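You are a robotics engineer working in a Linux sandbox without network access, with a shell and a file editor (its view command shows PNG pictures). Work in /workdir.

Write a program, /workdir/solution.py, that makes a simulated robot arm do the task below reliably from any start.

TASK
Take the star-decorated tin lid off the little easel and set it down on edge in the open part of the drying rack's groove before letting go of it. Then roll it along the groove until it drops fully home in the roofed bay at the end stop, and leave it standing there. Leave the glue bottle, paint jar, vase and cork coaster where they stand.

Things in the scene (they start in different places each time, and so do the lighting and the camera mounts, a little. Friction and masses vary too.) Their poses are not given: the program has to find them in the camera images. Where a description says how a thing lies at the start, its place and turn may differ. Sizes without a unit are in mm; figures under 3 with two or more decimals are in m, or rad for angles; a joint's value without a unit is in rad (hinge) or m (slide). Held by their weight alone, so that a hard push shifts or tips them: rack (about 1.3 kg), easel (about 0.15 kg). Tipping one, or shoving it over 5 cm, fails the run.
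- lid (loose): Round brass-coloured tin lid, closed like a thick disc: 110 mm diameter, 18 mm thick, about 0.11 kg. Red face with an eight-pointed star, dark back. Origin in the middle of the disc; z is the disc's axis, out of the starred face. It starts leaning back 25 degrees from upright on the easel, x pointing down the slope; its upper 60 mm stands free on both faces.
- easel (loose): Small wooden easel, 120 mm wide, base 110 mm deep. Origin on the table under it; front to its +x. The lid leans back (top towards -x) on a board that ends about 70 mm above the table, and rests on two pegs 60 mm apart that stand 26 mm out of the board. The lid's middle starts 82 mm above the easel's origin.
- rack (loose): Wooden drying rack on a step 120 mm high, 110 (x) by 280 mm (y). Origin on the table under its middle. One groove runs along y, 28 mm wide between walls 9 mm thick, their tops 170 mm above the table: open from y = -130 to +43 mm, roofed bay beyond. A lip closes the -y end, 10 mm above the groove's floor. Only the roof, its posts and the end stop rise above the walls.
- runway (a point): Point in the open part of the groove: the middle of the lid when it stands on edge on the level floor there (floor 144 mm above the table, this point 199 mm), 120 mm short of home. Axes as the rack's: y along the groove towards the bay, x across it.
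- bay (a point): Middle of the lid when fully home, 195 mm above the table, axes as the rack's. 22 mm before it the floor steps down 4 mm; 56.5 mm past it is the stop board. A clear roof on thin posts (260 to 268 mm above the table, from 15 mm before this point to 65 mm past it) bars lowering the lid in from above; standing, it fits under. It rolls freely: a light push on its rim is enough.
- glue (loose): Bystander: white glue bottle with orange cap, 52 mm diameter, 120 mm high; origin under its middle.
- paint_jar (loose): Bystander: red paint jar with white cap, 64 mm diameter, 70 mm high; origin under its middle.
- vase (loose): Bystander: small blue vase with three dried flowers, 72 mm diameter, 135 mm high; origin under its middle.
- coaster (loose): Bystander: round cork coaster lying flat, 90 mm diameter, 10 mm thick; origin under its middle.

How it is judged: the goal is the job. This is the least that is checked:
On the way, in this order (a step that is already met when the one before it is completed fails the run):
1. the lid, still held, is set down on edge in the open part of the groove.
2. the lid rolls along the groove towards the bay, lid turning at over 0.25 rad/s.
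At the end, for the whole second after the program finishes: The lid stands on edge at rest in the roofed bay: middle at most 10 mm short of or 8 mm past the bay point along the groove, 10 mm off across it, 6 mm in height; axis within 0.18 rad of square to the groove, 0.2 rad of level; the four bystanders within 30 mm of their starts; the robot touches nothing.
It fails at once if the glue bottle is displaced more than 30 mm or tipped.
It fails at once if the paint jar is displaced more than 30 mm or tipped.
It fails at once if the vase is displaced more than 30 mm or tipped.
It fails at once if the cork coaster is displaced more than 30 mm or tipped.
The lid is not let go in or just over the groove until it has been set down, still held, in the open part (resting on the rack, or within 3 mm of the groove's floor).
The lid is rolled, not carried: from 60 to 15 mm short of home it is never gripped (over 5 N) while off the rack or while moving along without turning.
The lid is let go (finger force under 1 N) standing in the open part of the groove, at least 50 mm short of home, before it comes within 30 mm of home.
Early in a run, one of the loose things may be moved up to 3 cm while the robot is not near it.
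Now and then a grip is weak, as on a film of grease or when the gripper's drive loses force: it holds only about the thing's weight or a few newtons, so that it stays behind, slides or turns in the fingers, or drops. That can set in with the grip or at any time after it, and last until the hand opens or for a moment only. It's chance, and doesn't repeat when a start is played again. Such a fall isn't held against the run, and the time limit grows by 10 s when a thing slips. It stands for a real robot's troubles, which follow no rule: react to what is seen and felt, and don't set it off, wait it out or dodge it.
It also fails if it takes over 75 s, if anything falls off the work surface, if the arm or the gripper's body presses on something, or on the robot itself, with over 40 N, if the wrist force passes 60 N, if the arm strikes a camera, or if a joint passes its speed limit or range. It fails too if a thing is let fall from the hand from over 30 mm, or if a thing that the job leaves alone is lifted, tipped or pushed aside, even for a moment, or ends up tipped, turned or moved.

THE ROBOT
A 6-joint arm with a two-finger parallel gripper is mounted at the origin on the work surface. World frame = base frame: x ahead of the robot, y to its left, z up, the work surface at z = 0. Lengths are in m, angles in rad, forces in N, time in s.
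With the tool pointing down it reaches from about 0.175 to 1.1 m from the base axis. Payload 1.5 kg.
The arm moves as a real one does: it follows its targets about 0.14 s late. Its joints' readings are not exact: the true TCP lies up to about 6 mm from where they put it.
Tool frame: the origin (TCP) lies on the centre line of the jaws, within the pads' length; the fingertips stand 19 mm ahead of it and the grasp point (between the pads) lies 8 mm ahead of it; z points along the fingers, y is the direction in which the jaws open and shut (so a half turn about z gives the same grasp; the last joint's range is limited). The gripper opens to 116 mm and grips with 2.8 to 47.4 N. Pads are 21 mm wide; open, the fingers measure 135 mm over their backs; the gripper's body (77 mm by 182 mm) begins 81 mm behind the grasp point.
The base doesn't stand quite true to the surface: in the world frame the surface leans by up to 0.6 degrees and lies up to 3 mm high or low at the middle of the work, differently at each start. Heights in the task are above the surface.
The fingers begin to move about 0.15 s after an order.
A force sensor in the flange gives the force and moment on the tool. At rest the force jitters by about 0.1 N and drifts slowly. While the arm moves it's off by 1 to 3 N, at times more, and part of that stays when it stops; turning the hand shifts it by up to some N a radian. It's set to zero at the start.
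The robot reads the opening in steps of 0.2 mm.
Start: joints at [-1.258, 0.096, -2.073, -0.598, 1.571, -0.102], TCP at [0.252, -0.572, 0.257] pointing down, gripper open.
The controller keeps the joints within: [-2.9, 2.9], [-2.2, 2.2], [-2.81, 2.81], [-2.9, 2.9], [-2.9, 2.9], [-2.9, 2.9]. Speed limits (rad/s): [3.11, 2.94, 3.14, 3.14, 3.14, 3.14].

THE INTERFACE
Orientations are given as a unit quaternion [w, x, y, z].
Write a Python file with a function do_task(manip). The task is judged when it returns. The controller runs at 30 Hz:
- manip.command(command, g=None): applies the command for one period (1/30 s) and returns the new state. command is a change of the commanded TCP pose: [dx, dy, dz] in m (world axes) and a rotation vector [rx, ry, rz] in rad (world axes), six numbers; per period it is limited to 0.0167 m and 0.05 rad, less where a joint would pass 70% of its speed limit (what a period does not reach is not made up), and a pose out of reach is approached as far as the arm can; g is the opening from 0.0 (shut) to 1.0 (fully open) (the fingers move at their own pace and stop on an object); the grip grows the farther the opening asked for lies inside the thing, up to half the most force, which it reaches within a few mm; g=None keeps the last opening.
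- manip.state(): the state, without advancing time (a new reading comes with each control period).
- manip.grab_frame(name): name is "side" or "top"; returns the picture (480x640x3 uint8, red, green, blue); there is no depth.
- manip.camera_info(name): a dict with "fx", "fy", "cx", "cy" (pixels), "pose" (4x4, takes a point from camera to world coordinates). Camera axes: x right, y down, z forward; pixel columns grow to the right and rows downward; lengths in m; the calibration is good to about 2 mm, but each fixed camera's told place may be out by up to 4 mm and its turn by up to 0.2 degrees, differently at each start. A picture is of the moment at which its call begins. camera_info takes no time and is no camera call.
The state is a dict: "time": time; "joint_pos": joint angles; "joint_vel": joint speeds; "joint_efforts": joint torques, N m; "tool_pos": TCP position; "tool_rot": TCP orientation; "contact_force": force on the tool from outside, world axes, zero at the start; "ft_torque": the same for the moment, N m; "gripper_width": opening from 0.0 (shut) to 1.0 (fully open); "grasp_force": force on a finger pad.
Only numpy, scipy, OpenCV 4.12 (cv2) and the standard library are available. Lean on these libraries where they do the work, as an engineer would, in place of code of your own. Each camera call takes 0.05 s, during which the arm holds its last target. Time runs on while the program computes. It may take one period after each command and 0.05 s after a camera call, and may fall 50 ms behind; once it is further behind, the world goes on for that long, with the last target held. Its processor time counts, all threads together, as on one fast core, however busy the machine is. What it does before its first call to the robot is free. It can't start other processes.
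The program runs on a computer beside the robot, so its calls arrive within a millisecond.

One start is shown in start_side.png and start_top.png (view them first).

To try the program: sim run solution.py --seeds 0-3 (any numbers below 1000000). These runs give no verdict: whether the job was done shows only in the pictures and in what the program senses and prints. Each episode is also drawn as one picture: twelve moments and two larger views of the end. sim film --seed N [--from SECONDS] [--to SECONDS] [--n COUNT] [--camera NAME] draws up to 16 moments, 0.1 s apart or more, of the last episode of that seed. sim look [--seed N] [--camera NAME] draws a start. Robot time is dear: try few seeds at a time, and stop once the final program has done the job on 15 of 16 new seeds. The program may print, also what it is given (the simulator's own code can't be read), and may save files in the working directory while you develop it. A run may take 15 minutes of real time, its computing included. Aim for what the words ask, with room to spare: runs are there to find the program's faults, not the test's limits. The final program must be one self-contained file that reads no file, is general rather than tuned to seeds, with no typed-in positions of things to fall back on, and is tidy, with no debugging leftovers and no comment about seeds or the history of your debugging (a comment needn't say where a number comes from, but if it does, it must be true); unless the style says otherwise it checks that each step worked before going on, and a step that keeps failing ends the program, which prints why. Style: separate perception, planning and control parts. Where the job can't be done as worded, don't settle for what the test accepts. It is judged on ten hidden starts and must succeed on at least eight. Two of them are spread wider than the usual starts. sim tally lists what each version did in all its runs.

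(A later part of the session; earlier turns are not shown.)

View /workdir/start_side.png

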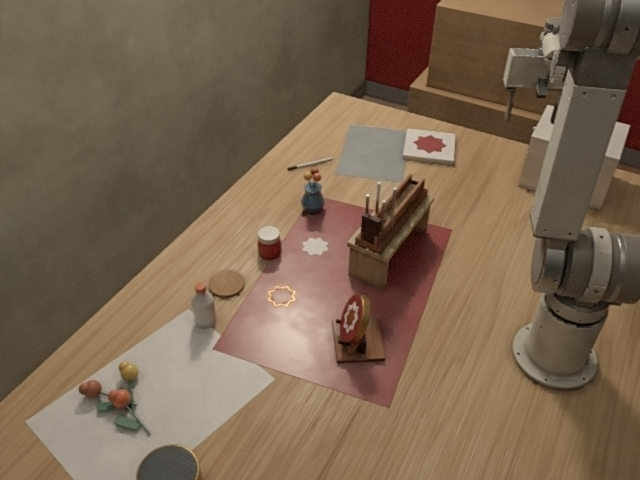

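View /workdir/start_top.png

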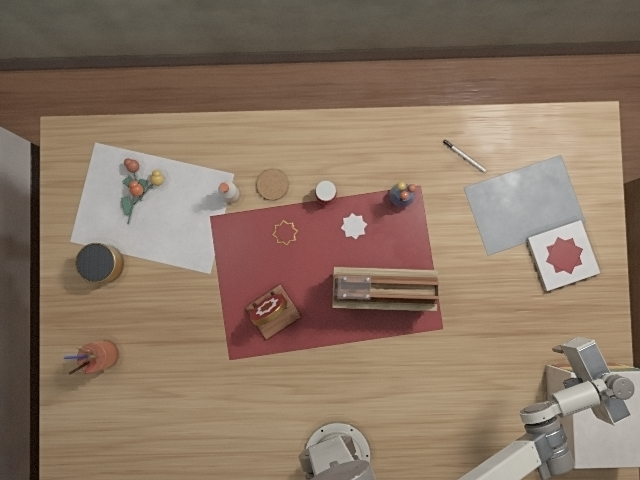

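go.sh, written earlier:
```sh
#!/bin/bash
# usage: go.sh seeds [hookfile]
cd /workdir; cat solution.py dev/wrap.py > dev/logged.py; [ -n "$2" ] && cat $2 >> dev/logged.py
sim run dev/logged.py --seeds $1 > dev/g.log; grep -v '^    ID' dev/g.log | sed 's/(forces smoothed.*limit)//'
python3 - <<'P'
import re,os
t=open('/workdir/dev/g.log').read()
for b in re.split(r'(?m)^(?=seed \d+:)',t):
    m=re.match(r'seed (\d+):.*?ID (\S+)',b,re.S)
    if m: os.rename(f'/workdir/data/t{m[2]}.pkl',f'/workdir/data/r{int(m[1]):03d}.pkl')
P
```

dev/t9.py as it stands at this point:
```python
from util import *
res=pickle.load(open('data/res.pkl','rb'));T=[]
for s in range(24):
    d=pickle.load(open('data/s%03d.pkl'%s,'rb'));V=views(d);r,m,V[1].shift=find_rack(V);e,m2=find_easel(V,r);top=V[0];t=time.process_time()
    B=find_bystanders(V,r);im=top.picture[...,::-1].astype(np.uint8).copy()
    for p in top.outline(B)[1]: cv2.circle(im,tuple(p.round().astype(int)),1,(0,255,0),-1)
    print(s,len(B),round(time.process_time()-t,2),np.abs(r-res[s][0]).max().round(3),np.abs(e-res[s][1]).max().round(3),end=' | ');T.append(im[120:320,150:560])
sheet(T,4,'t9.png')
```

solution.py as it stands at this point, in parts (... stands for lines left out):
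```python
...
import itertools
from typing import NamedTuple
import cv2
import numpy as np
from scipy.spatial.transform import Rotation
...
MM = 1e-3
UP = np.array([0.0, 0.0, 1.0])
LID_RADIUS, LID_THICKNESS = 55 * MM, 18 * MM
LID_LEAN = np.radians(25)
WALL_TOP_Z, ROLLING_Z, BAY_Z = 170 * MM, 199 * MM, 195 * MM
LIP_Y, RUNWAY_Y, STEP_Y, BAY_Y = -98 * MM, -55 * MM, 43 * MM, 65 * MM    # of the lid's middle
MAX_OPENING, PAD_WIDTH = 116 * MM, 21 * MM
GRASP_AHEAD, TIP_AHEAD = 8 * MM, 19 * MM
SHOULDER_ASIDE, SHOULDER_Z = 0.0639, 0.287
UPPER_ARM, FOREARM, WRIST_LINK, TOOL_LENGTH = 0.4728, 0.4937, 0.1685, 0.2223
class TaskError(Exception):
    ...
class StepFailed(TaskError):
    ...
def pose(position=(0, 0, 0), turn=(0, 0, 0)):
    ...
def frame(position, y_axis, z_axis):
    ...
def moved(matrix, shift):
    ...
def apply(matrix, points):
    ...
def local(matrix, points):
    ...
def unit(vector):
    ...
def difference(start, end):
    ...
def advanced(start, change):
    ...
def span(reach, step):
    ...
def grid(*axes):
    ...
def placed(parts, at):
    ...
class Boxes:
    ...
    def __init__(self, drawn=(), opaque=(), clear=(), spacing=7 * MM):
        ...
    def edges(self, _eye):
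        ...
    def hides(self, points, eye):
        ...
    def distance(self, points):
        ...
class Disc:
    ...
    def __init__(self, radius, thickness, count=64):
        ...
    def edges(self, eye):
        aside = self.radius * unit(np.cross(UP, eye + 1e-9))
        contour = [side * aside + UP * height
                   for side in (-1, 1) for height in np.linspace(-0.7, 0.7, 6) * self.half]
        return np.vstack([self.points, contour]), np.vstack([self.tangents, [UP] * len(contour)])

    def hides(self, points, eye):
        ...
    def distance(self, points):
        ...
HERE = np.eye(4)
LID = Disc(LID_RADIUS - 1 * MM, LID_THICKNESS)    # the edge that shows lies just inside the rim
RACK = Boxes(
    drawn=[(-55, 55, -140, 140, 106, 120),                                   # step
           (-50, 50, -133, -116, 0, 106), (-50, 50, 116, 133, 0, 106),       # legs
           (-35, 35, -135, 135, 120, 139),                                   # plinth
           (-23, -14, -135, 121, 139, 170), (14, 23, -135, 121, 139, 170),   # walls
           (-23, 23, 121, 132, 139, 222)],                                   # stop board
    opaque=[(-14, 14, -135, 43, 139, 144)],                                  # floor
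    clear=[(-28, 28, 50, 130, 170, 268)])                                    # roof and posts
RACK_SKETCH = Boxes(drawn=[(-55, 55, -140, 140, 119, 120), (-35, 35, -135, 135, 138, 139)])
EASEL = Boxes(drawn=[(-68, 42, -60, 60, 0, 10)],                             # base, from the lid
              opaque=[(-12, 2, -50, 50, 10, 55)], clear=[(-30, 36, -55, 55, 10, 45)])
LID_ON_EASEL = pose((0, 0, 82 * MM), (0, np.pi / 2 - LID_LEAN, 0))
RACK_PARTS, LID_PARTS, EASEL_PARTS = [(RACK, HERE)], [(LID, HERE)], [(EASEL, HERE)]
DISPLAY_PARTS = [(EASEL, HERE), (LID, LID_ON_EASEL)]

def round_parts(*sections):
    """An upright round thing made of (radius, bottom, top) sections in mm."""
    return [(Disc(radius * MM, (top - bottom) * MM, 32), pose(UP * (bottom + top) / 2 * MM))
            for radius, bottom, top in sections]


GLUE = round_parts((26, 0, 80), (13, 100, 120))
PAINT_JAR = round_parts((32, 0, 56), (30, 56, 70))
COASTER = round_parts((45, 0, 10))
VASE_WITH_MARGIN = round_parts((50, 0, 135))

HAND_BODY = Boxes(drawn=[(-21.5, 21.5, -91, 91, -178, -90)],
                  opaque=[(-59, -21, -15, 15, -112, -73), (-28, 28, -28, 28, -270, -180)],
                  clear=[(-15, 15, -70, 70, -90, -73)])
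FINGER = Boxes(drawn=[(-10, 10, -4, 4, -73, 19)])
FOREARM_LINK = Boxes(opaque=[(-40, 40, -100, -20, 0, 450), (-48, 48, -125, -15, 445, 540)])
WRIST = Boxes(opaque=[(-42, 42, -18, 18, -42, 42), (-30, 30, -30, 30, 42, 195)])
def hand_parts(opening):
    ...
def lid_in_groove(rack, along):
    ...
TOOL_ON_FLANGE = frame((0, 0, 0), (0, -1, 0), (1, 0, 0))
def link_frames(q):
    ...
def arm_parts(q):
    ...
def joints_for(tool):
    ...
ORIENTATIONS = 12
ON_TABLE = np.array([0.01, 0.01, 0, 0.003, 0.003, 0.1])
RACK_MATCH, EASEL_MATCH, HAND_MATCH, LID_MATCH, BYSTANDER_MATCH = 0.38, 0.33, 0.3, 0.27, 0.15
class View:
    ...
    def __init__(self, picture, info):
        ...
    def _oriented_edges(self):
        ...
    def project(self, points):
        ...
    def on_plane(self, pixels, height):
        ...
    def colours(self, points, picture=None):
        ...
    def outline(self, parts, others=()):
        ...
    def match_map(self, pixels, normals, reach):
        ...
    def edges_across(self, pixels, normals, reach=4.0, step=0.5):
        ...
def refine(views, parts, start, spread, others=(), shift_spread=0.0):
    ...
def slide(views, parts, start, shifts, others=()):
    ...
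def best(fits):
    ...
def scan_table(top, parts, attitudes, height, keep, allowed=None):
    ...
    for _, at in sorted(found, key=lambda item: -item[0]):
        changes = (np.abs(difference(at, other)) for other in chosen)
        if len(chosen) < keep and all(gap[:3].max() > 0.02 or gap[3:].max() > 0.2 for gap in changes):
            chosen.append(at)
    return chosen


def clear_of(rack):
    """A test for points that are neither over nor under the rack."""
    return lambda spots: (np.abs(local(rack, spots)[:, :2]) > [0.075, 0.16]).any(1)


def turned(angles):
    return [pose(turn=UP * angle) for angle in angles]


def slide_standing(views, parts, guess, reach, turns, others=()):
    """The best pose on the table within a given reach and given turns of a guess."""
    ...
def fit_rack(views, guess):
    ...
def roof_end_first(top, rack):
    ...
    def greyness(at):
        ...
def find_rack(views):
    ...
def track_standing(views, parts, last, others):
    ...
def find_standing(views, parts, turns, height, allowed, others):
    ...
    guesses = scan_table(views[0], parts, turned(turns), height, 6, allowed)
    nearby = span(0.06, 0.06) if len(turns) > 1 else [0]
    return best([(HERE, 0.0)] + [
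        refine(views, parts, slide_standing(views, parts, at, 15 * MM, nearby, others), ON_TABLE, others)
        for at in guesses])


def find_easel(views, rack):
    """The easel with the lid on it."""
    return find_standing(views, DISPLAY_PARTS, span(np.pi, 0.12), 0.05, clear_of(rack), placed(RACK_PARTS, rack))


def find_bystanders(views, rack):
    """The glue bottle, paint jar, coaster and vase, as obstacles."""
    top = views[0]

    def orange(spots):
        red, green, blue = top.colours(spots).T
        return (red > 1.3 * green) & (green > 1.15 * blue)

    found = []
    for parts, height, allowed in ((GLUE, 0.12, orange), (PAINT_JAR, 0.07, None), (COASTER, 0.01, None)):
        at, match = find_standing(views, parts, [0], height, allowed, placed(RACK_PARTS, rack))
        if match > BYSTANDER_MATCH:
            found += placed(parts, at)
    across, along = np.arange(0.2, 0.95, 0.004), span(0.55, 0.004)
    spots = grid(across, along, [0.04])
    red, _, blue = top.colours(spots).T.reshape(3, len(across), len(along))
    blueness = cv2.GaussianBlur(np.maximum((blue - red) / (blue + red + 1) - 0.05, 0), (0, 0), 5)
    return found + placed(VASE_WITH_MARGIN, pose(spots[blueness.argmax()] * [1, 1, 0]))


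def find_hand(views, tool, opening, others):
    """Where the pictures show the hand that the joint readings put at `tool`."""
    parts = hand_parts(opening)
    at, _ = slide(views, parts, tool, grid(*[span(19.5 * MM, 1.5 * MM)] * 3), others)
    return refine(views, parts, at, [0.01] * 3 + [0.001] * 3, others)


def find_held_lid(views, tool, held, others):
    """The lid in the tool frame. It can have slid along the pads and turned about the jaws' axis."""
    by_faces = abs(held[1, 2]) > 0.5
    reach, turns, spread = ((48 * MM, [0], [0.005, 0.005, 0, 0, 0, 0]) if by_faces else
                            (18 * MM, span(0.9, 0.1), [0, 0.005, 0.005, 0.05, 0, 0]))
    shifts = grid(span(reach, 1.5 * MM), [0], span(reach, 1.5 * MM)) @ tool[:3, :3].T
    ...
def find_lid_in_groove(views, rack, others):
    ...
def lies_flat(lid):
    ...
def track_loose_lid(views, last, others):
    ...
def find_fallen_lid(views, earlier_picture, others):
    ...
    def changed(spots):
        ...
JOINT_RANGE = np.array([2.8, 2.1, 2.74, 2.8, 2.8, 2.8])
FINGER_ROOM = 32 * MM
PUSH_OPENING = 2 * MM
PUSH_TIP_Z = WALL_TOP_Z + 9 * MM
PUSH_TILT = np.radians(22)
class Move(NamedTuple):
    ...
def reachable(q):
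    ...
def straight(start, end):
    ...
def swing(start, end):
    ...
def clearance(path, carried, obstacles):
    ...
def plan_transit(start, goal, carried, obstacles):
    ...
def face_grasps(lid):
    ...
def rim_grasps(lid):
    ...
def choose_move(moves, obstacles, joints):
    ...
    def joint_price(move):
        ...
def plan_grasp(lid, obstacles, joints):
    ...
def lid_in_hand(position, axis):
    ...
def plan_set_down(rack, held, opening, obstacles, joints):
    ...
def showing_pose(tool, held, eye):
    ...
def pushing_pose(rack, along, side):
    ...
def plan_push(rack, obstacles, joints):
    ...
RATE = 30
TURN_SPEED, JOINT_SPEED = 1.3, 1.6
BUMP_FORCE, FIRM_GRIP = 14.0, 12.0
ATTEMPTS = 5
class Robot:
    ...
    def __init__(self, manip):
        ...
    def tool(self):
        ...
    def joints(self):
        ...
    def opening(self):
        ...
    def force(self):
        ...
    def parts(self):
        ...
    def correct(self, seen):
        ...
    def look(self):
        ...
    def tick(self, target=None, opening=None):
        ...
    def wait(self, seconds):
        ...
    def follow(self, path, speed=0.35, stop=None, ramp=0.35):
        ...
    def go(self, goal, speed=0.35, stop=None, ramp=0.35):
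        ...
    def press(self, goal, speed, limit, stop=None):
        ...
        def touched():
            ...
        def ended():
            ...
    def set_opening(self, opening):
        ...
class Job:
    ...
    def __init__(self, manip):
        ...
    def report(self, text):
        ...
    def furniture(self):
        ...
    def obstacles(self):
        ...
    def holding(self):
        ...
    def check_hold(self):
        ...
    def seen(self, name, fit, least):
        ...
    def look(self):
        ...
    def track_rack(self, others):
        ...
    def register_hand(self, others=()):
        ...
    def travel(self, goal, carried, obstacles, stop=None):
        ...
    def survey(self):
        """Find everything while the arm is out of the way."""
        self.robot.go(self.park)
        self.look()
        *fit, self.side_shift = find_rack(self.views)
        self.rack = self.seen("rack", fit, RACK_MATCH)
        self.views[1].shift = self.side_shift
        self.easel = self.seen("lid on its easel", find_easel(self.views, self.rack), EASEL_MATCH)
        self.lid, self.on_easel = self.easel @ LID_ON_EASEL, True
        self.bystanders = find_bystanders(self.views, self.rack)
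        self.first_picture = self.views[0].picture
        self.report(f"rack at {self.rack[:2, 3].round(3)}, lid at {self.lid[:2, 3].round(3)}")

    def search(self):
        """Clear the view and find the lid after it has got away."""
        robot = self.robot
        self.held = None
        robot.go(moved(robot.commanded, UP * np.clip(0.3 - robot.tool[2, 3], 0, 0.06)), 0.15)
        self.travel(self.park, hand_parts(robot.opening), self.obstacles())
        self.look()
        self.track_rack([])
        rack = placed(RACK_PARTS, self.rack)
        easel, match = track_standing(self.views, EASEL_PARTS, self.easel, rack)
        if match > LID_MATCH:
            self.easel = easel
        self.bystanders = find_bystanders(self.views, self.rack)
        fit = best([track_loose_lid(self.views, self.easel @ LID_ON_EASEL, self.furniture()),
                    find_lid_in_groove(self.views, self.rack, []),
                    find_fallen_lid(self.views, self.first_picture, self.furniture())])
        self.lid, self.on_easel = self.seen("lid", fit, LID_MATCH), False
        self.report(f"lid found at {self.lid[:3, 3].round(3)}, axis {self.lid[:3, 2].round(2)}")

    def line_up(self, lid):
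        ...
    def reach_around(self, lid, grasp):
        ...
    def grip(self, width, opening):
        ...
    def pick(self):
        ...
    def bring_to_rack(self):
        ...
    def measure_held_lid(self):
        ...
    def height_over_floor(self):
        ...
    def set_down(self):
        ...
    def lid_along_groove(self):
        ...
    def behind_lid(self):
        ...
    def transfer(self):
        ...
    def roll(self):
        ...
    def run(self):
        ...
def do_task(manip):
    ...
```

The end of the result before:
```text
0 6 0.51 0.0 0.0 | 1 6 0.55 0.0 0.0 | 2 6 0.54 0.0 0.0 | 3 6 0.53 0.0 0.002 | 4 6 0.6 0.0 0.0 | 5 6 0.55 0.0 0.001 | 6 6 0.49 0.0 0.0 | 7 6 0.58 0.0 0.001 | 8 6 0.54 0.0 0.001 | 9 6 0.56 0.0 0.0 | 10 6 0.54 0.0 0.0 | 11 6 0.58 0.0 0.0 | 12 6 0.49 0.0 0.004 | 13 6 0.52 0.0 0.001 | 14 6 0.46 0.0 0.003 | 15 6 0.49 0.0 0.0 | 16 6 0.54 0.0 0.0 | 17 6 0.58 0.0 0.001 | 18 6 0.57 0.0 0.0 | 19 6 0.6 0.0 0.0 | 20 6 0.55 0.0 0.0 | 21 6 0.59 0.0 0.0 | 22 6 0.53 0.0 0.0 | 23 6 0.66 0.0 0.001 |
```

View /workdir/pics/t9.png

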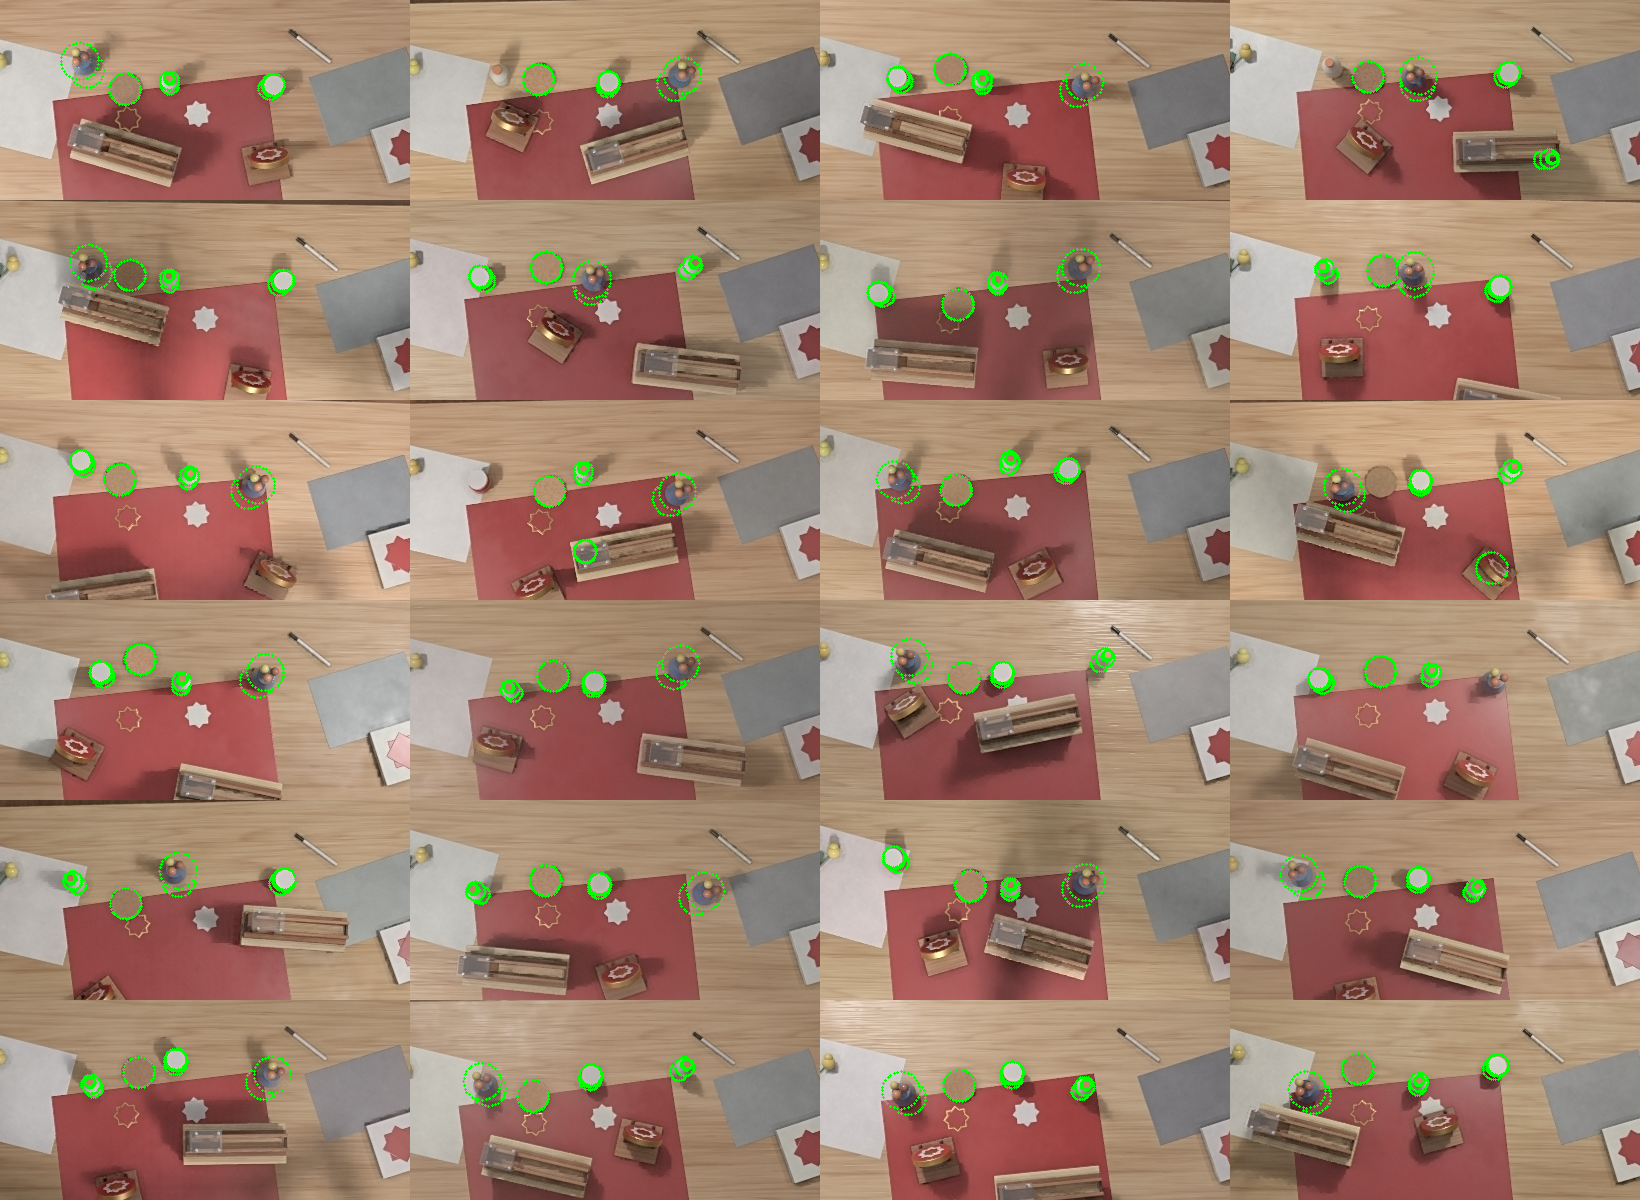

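```bash
cd /workdir; python3 - <<'E'
s=open('solution.py').read()
def rep(a,b,new):
    global s
    i=s.index(a);j=s.index(b,i) if b else len(s);s=s[:i]+new+s[j:]
rep("def clear_of","def turned",'''def vacant(spots, taken, margin):
    """Which spots on the table lie further than a margin from the outline of every part."""
    free = np.ones(len(spots), bool)
    for solid, at in taken:
        centre, size, angle = cv2.minAreaRect(apply(at, solid.bulk)[:, :2].astype(np.float32))
        inside = local(pose((*centre, 0), UP * np.radians(angle)), spots)[:, :2]
        free &= (np.abs(inside) > np.array(size) / 2 + margin).any(1)
    return free


''')
rep("def find_easel","def find_hand",'''def find_easel(views, rack):
    """The easel with the lid on it."""
    taken = placed(RACK_PARTS, rack)
    return find_standing(views, DISPLAY_PARTS, span(np.pi, 0.12), 0.05,
                         lambda spots: vacant(spots, taken, 20 * MM), taken)


def find_bystanders(views, known):
    """The vase, paint jar, coaster and glue bottle, as obstacles, away from the known parts."""
    top = views[0]
    across, along = np.arange(0.2, 0.95, 0.004), span(0.45, 0.004)
    table = grid(across, along, [0.04])
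    red, green, blue = top.colours(table).T
    blueness = np.maximum((green + blue - 2 * red) / (green + blue + 1), 0) * vacant(table, known, 0)
    blueness = cv2.GaussianBlur(blueness.reshape(len(across), -1), (0, 0), 5)
    found = placed(VASE_WITH_MARGIN, pose(table[blueness.argmax()] * [1, 1, 0]))

    def anywhere(spots):
        return vacant(spots, known, 15 * MM) & vacant(spots, found, 0)

    def under_orange_cap(spots):
        red, green, blue = top.colours(spots).T
        return anywhere(spots) & (red > 1.3 * green) & (green > 1.1 * blue)

    for parts, height, allowed in ((PAINT_JAR, 0.07, anywhere), (COASTER, 0.01, anywhere),
                                   (GLUE, 0.12, under_orange_cap)):
        at, match = find_standing(views, parts, [0], height, allowed, known)
        if match > BYSTANDER_MATCH:
            found += placed(parts, at)
    return found


''')
s=s.replace("        self.bystanders = find_bystanders(self.views, self.rack)\n        fit","        fit")
s=s.replace("find_bystanders(self.views, self.rack)","find_bystanders(self.views, self.furniture())")
s=s.replace('''LID_MATCH), False
''','''LID_MATCH), False
        self.bystanders = find_bystanders(self.views, self.furniture() + placed(LID_PARTS, self.lid))
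''')
open('solution.py','w').write(s)
E
sed -i 's/find_bystanders(V,r)/find_bystanders(V,placed(RACK_PARTS,r)+placed(EASEL_PARTS,e))/' dev/t9.py; OMP_NUM_THREADS=1 python3 dev/t9.py
```

View /workdir/pics/t9.png

```text
0 6 0.8 0.0 0.0 | 1 6 0.86 0.0 0.0 | 2 6 0.84 0.0 0.0 | 3 6 0.86 0.0 0.002 | 4 6 0.85 0.0 0.0 | 5 6 0.83 0.0 0.001 | 6 6 0.81 0.0 0.0 | 7 6 0.69 0.0 0.001 | 8 6 0.86 0.0 0.001 | 9 6 0.78 0.0 0.0 | 10 6 0.84 0.0 0.0 | 11 6 0.78 0.0 0.0 | 12 6 0.83 0.0 0.004 | 13 6 0.72 0.0 0.001 | 14 6 0.79 0.0 0.003 | 15 6 0.79 0.0 0.0 | 16 6 0.79 0.0 0.0 | 17 6 0.8 0.0 0.001 | 18 6 0.83 0.0 0.0 | 19 6 0.75 0.0 0.0 | 20 6 0.49 0.0 0.0 | 21 6 0.79 0.0 0.0 | 22 6 0.72 0.0 0.0 | 23 6 0.78 0.0 0.001 |
```

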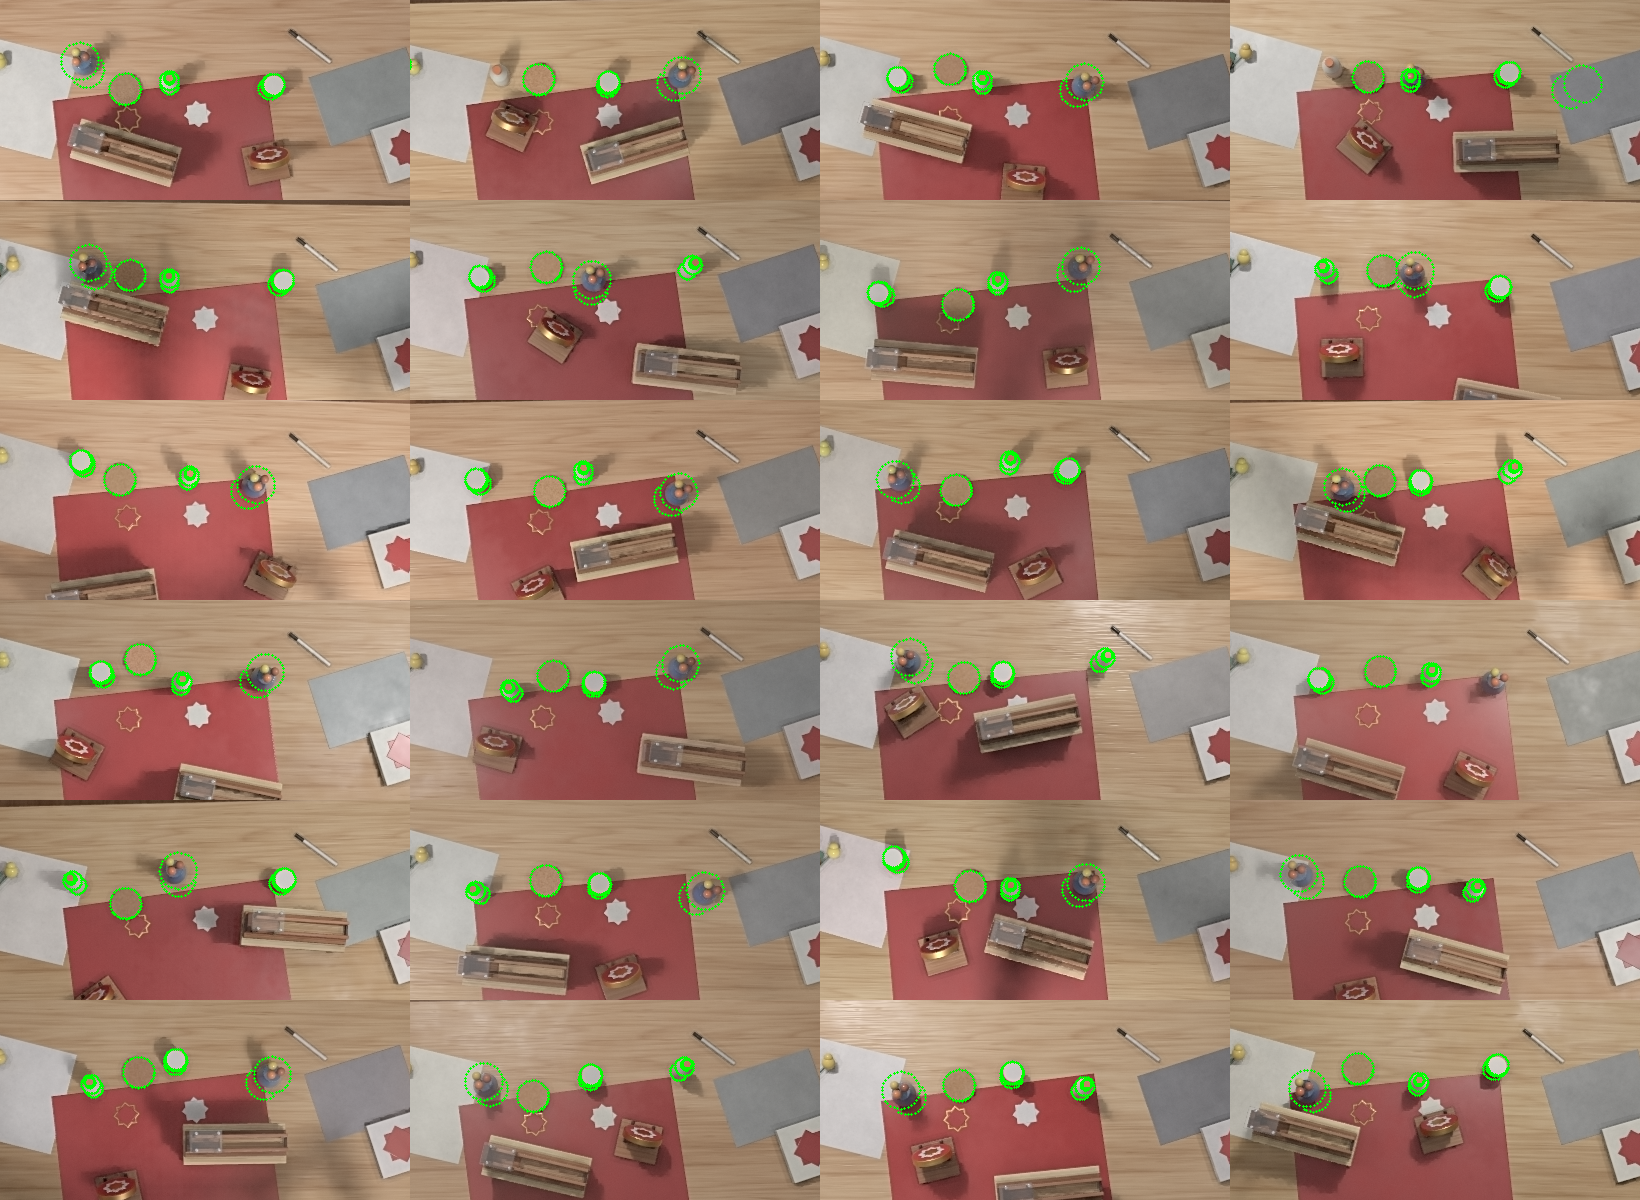

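```bash
cd /workdir; python3 - <<'E'
s=open('solution.py').read()
s=s.replace('''    blueness = cv2.GaussianBlur(blueness.reshape(len(across), -1), (0, 0), 5)
''','''    blueness = blueness.reshape(len(across), -1) ** 2
    blueness = cv2.GaussianBlur(blueness, (0, 0), 5) - cv2.GaussianBlur(blueness, (0, 0), 10)
''').replace("(green + blue - 2 * red) / (green + blue + 1)","(blue - red) / (blue + 1)").replace("    red, green, blue = top.colours(table).T","    red, _, blue = top.colours(table).T")
s=s.replace('''        contour = [side * aside + UP * height
                   for side in (-1, 1) for height in np.linspace(-0.7, 0.7, 6) * self.half]
''','''        contour = [side * aside + UP * height for side in (-1, 1) for height in span(0.7 * self.half, 2.5 * MM)]
''').replace("round_parts((26, 0, 80), (13, 100, 120))","round_parts((26, 5, 75), (14, 102, 120))")
open('solution.py','w').write(s)
E
OMP_NUM_THREADS=1 python3 dev/t9.py
cat > dev/hook_roll.py <<'E'
def _hook(s,g):
    if s.job.robot.opening<.004 and s.g>0.005 and s.g<0.03 and len(s.log)%6==0:
        c=np.array([l[1] for l in s.log[-3:]])
        if np.all(np.abs(np.linalg.norm(c[:,:2],axis=1)-.00165)<.0002) and np.abs(c[:,2]).max()<1e-4: s.grab_frame('side')
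    return g
def plan_set_down(rack, held, opening, obstacles, joints):
    runway = lid_in_groove(rack, RUNWAY_Y)[:3, 3]
    goal = frame(runway, -rack[:3, 2], -rack[:3, 0]) @ np.linalg.inv(held)
    return Move(goal, moved(goal, UP * 80 * MM), opening)
E
dev/go.sh 10,11,15,19 dev/hook_roll.py
```

View /workdir/pics/t9.png

```text
0 6 0.74 0.0 0.0 | 1 6 0.92 0.0 0.0 | 2 6 0.83 0.0 0.0 | 3 6 0.93 0.0 0.001 | 4 6 0.84 0.0 0.0 | 5 6 0.78 0.0 0.001 | 6 6 0.85 0.0 0.0 | 7 6 0.86 0.0 0.001 | 8 6 0.94 0.0 0.002 | 9 6 0.86 0.0 0.0 | 10 6 0.86 0.0 0.0 | 11 6 0.86 0.0 0.0 | 12 6 0.9 0.0 0.004 | 13 6 0.83 0.0 0.001 | 14 6 0.94 0.0 0.0 | 15 6 0.86 0.0 0.0 | 16 6 0.92 0.0 0.0 | 17 6 0.94 0.0 0.001 | 18 6 0.91 0.0 0.0 | 19 6 0.76 0.0 0.0 | 20 6 0.83 0.0 0.0 | 21 6 0.87 0.0 0.001 | 22 6 0.7 0.0 0.001 | 23 6 1.12 0.0 0.001 | seed 10: ran (29.44 s, 1.62 s of it while the program computed)
  peaks : {'wrist_N': 4.51, 'joint_speed': 0.37}
  printed:
      1.1 s  rack at [0.489 0.149], lid at [ 0.468 -0.113]
      8.4 s  lid picked up
     18.6 s  lid set down, felt at -1.7 mm from the floor's height
     19.8 s  lid stands 120 mm short of home
     28.0 s  lid is home, +2.2 mm from the bay point
    rack 0.56 lid_on_its_easel 0.55 rack 0.56 lid_on_its_easel 0.54 hand 0.60 rack 0.51 hand 0.51 lid_in_the_hand 0.38 lid_in_the_groove 0.54 hand 0.57 lid_in_the_groove 0.44
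seed 11: ran (29.64 s, 1.59 s of it while the program computed)
  peaks : {'wrist_N': 4.37, 'joint_speed': 0.51}
  printed:
      1.1 s  rack at [0.587 0.172], lid at [ 0.486 -0.228]
      8.6 s  lid picked up
     18.9 s  lid set down, felt at -1.6 mm from the floor's height
     20.1 s  lid stands 119 mm short of home
     28.3 s  lid is home, +2.2 mm from the bay point
    rack 0.56 lid_on_its_easel 0.55 rack 0.58 lid_on_its_easel 0.53 hand 0.50 rack 0.59 hand 0.46 lid_in_the_hand 0.36 lid_in_the_groove 0.38 hand 0.52 lid_in_the_groove 0.35
seed 15: ran (30.2 s, 1.63 s of it while the program computed)
  peaks : {'wrist_N': 4.51, 'joint_speed': 0.46}
  printed:
      1.1 s  rack at [0.469 0.174], lid at [ 0.471 -0.166]
      8.7 s  lid picked up
     19.3 s  lid set down, felt at -2.8 mm from the floor's height
     20.6 s  lid stands 118 mm short of home
     28.8 s  lid is home, +0.3 mm from the bay point
    rack 0.57 lid_on_its_easel 0.45 rack 0.55 lid_on_its_easel 0.50 hand 0.53 rack 0.56 hand 0.50 lid_in_the_hand 0.42 lid_in_the_groove 0.51 hand 0.53 lid_in_the_groove 0.54
seed 19: ran (32.63 s, 1.7 s of it while the program computed)
  peaks : {'wrist_N': 5.06, 'joint_speed': 0.37}
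  printed:
      1.1 s  rack at [ 0.523 -0.133], lid at [0.429 0.135]
     10.2 s  lid picked up
     21.7 s  lid set down, felt at -0.6 mm from the floor's height
     23.0 s  lid stands 118 mm short of home
     31.2 s  lid is home, +1.8 mm from the bay point
    rack 0.59 lid_on_its_easel 0.52 rack 0.55 lid_on_its_easel 0.48 hand 0.64 rack 0.55 hand 0.57 lid_in_the_hand 0.49 lid_in_the_groove 0.47 hand 0.59 lid_in_the_groove 0.41
seed 10 drawn, picture: /workdir/pics/film_63_10.png
seed 11 drawn, picture: /workdir/pics/film_63_11.png
seed 15 drawn, picture: /workdir/pics/film_63_15.png
seed 19 drawn, picture: /workdir/pics/film_63_19.png
4 run
```

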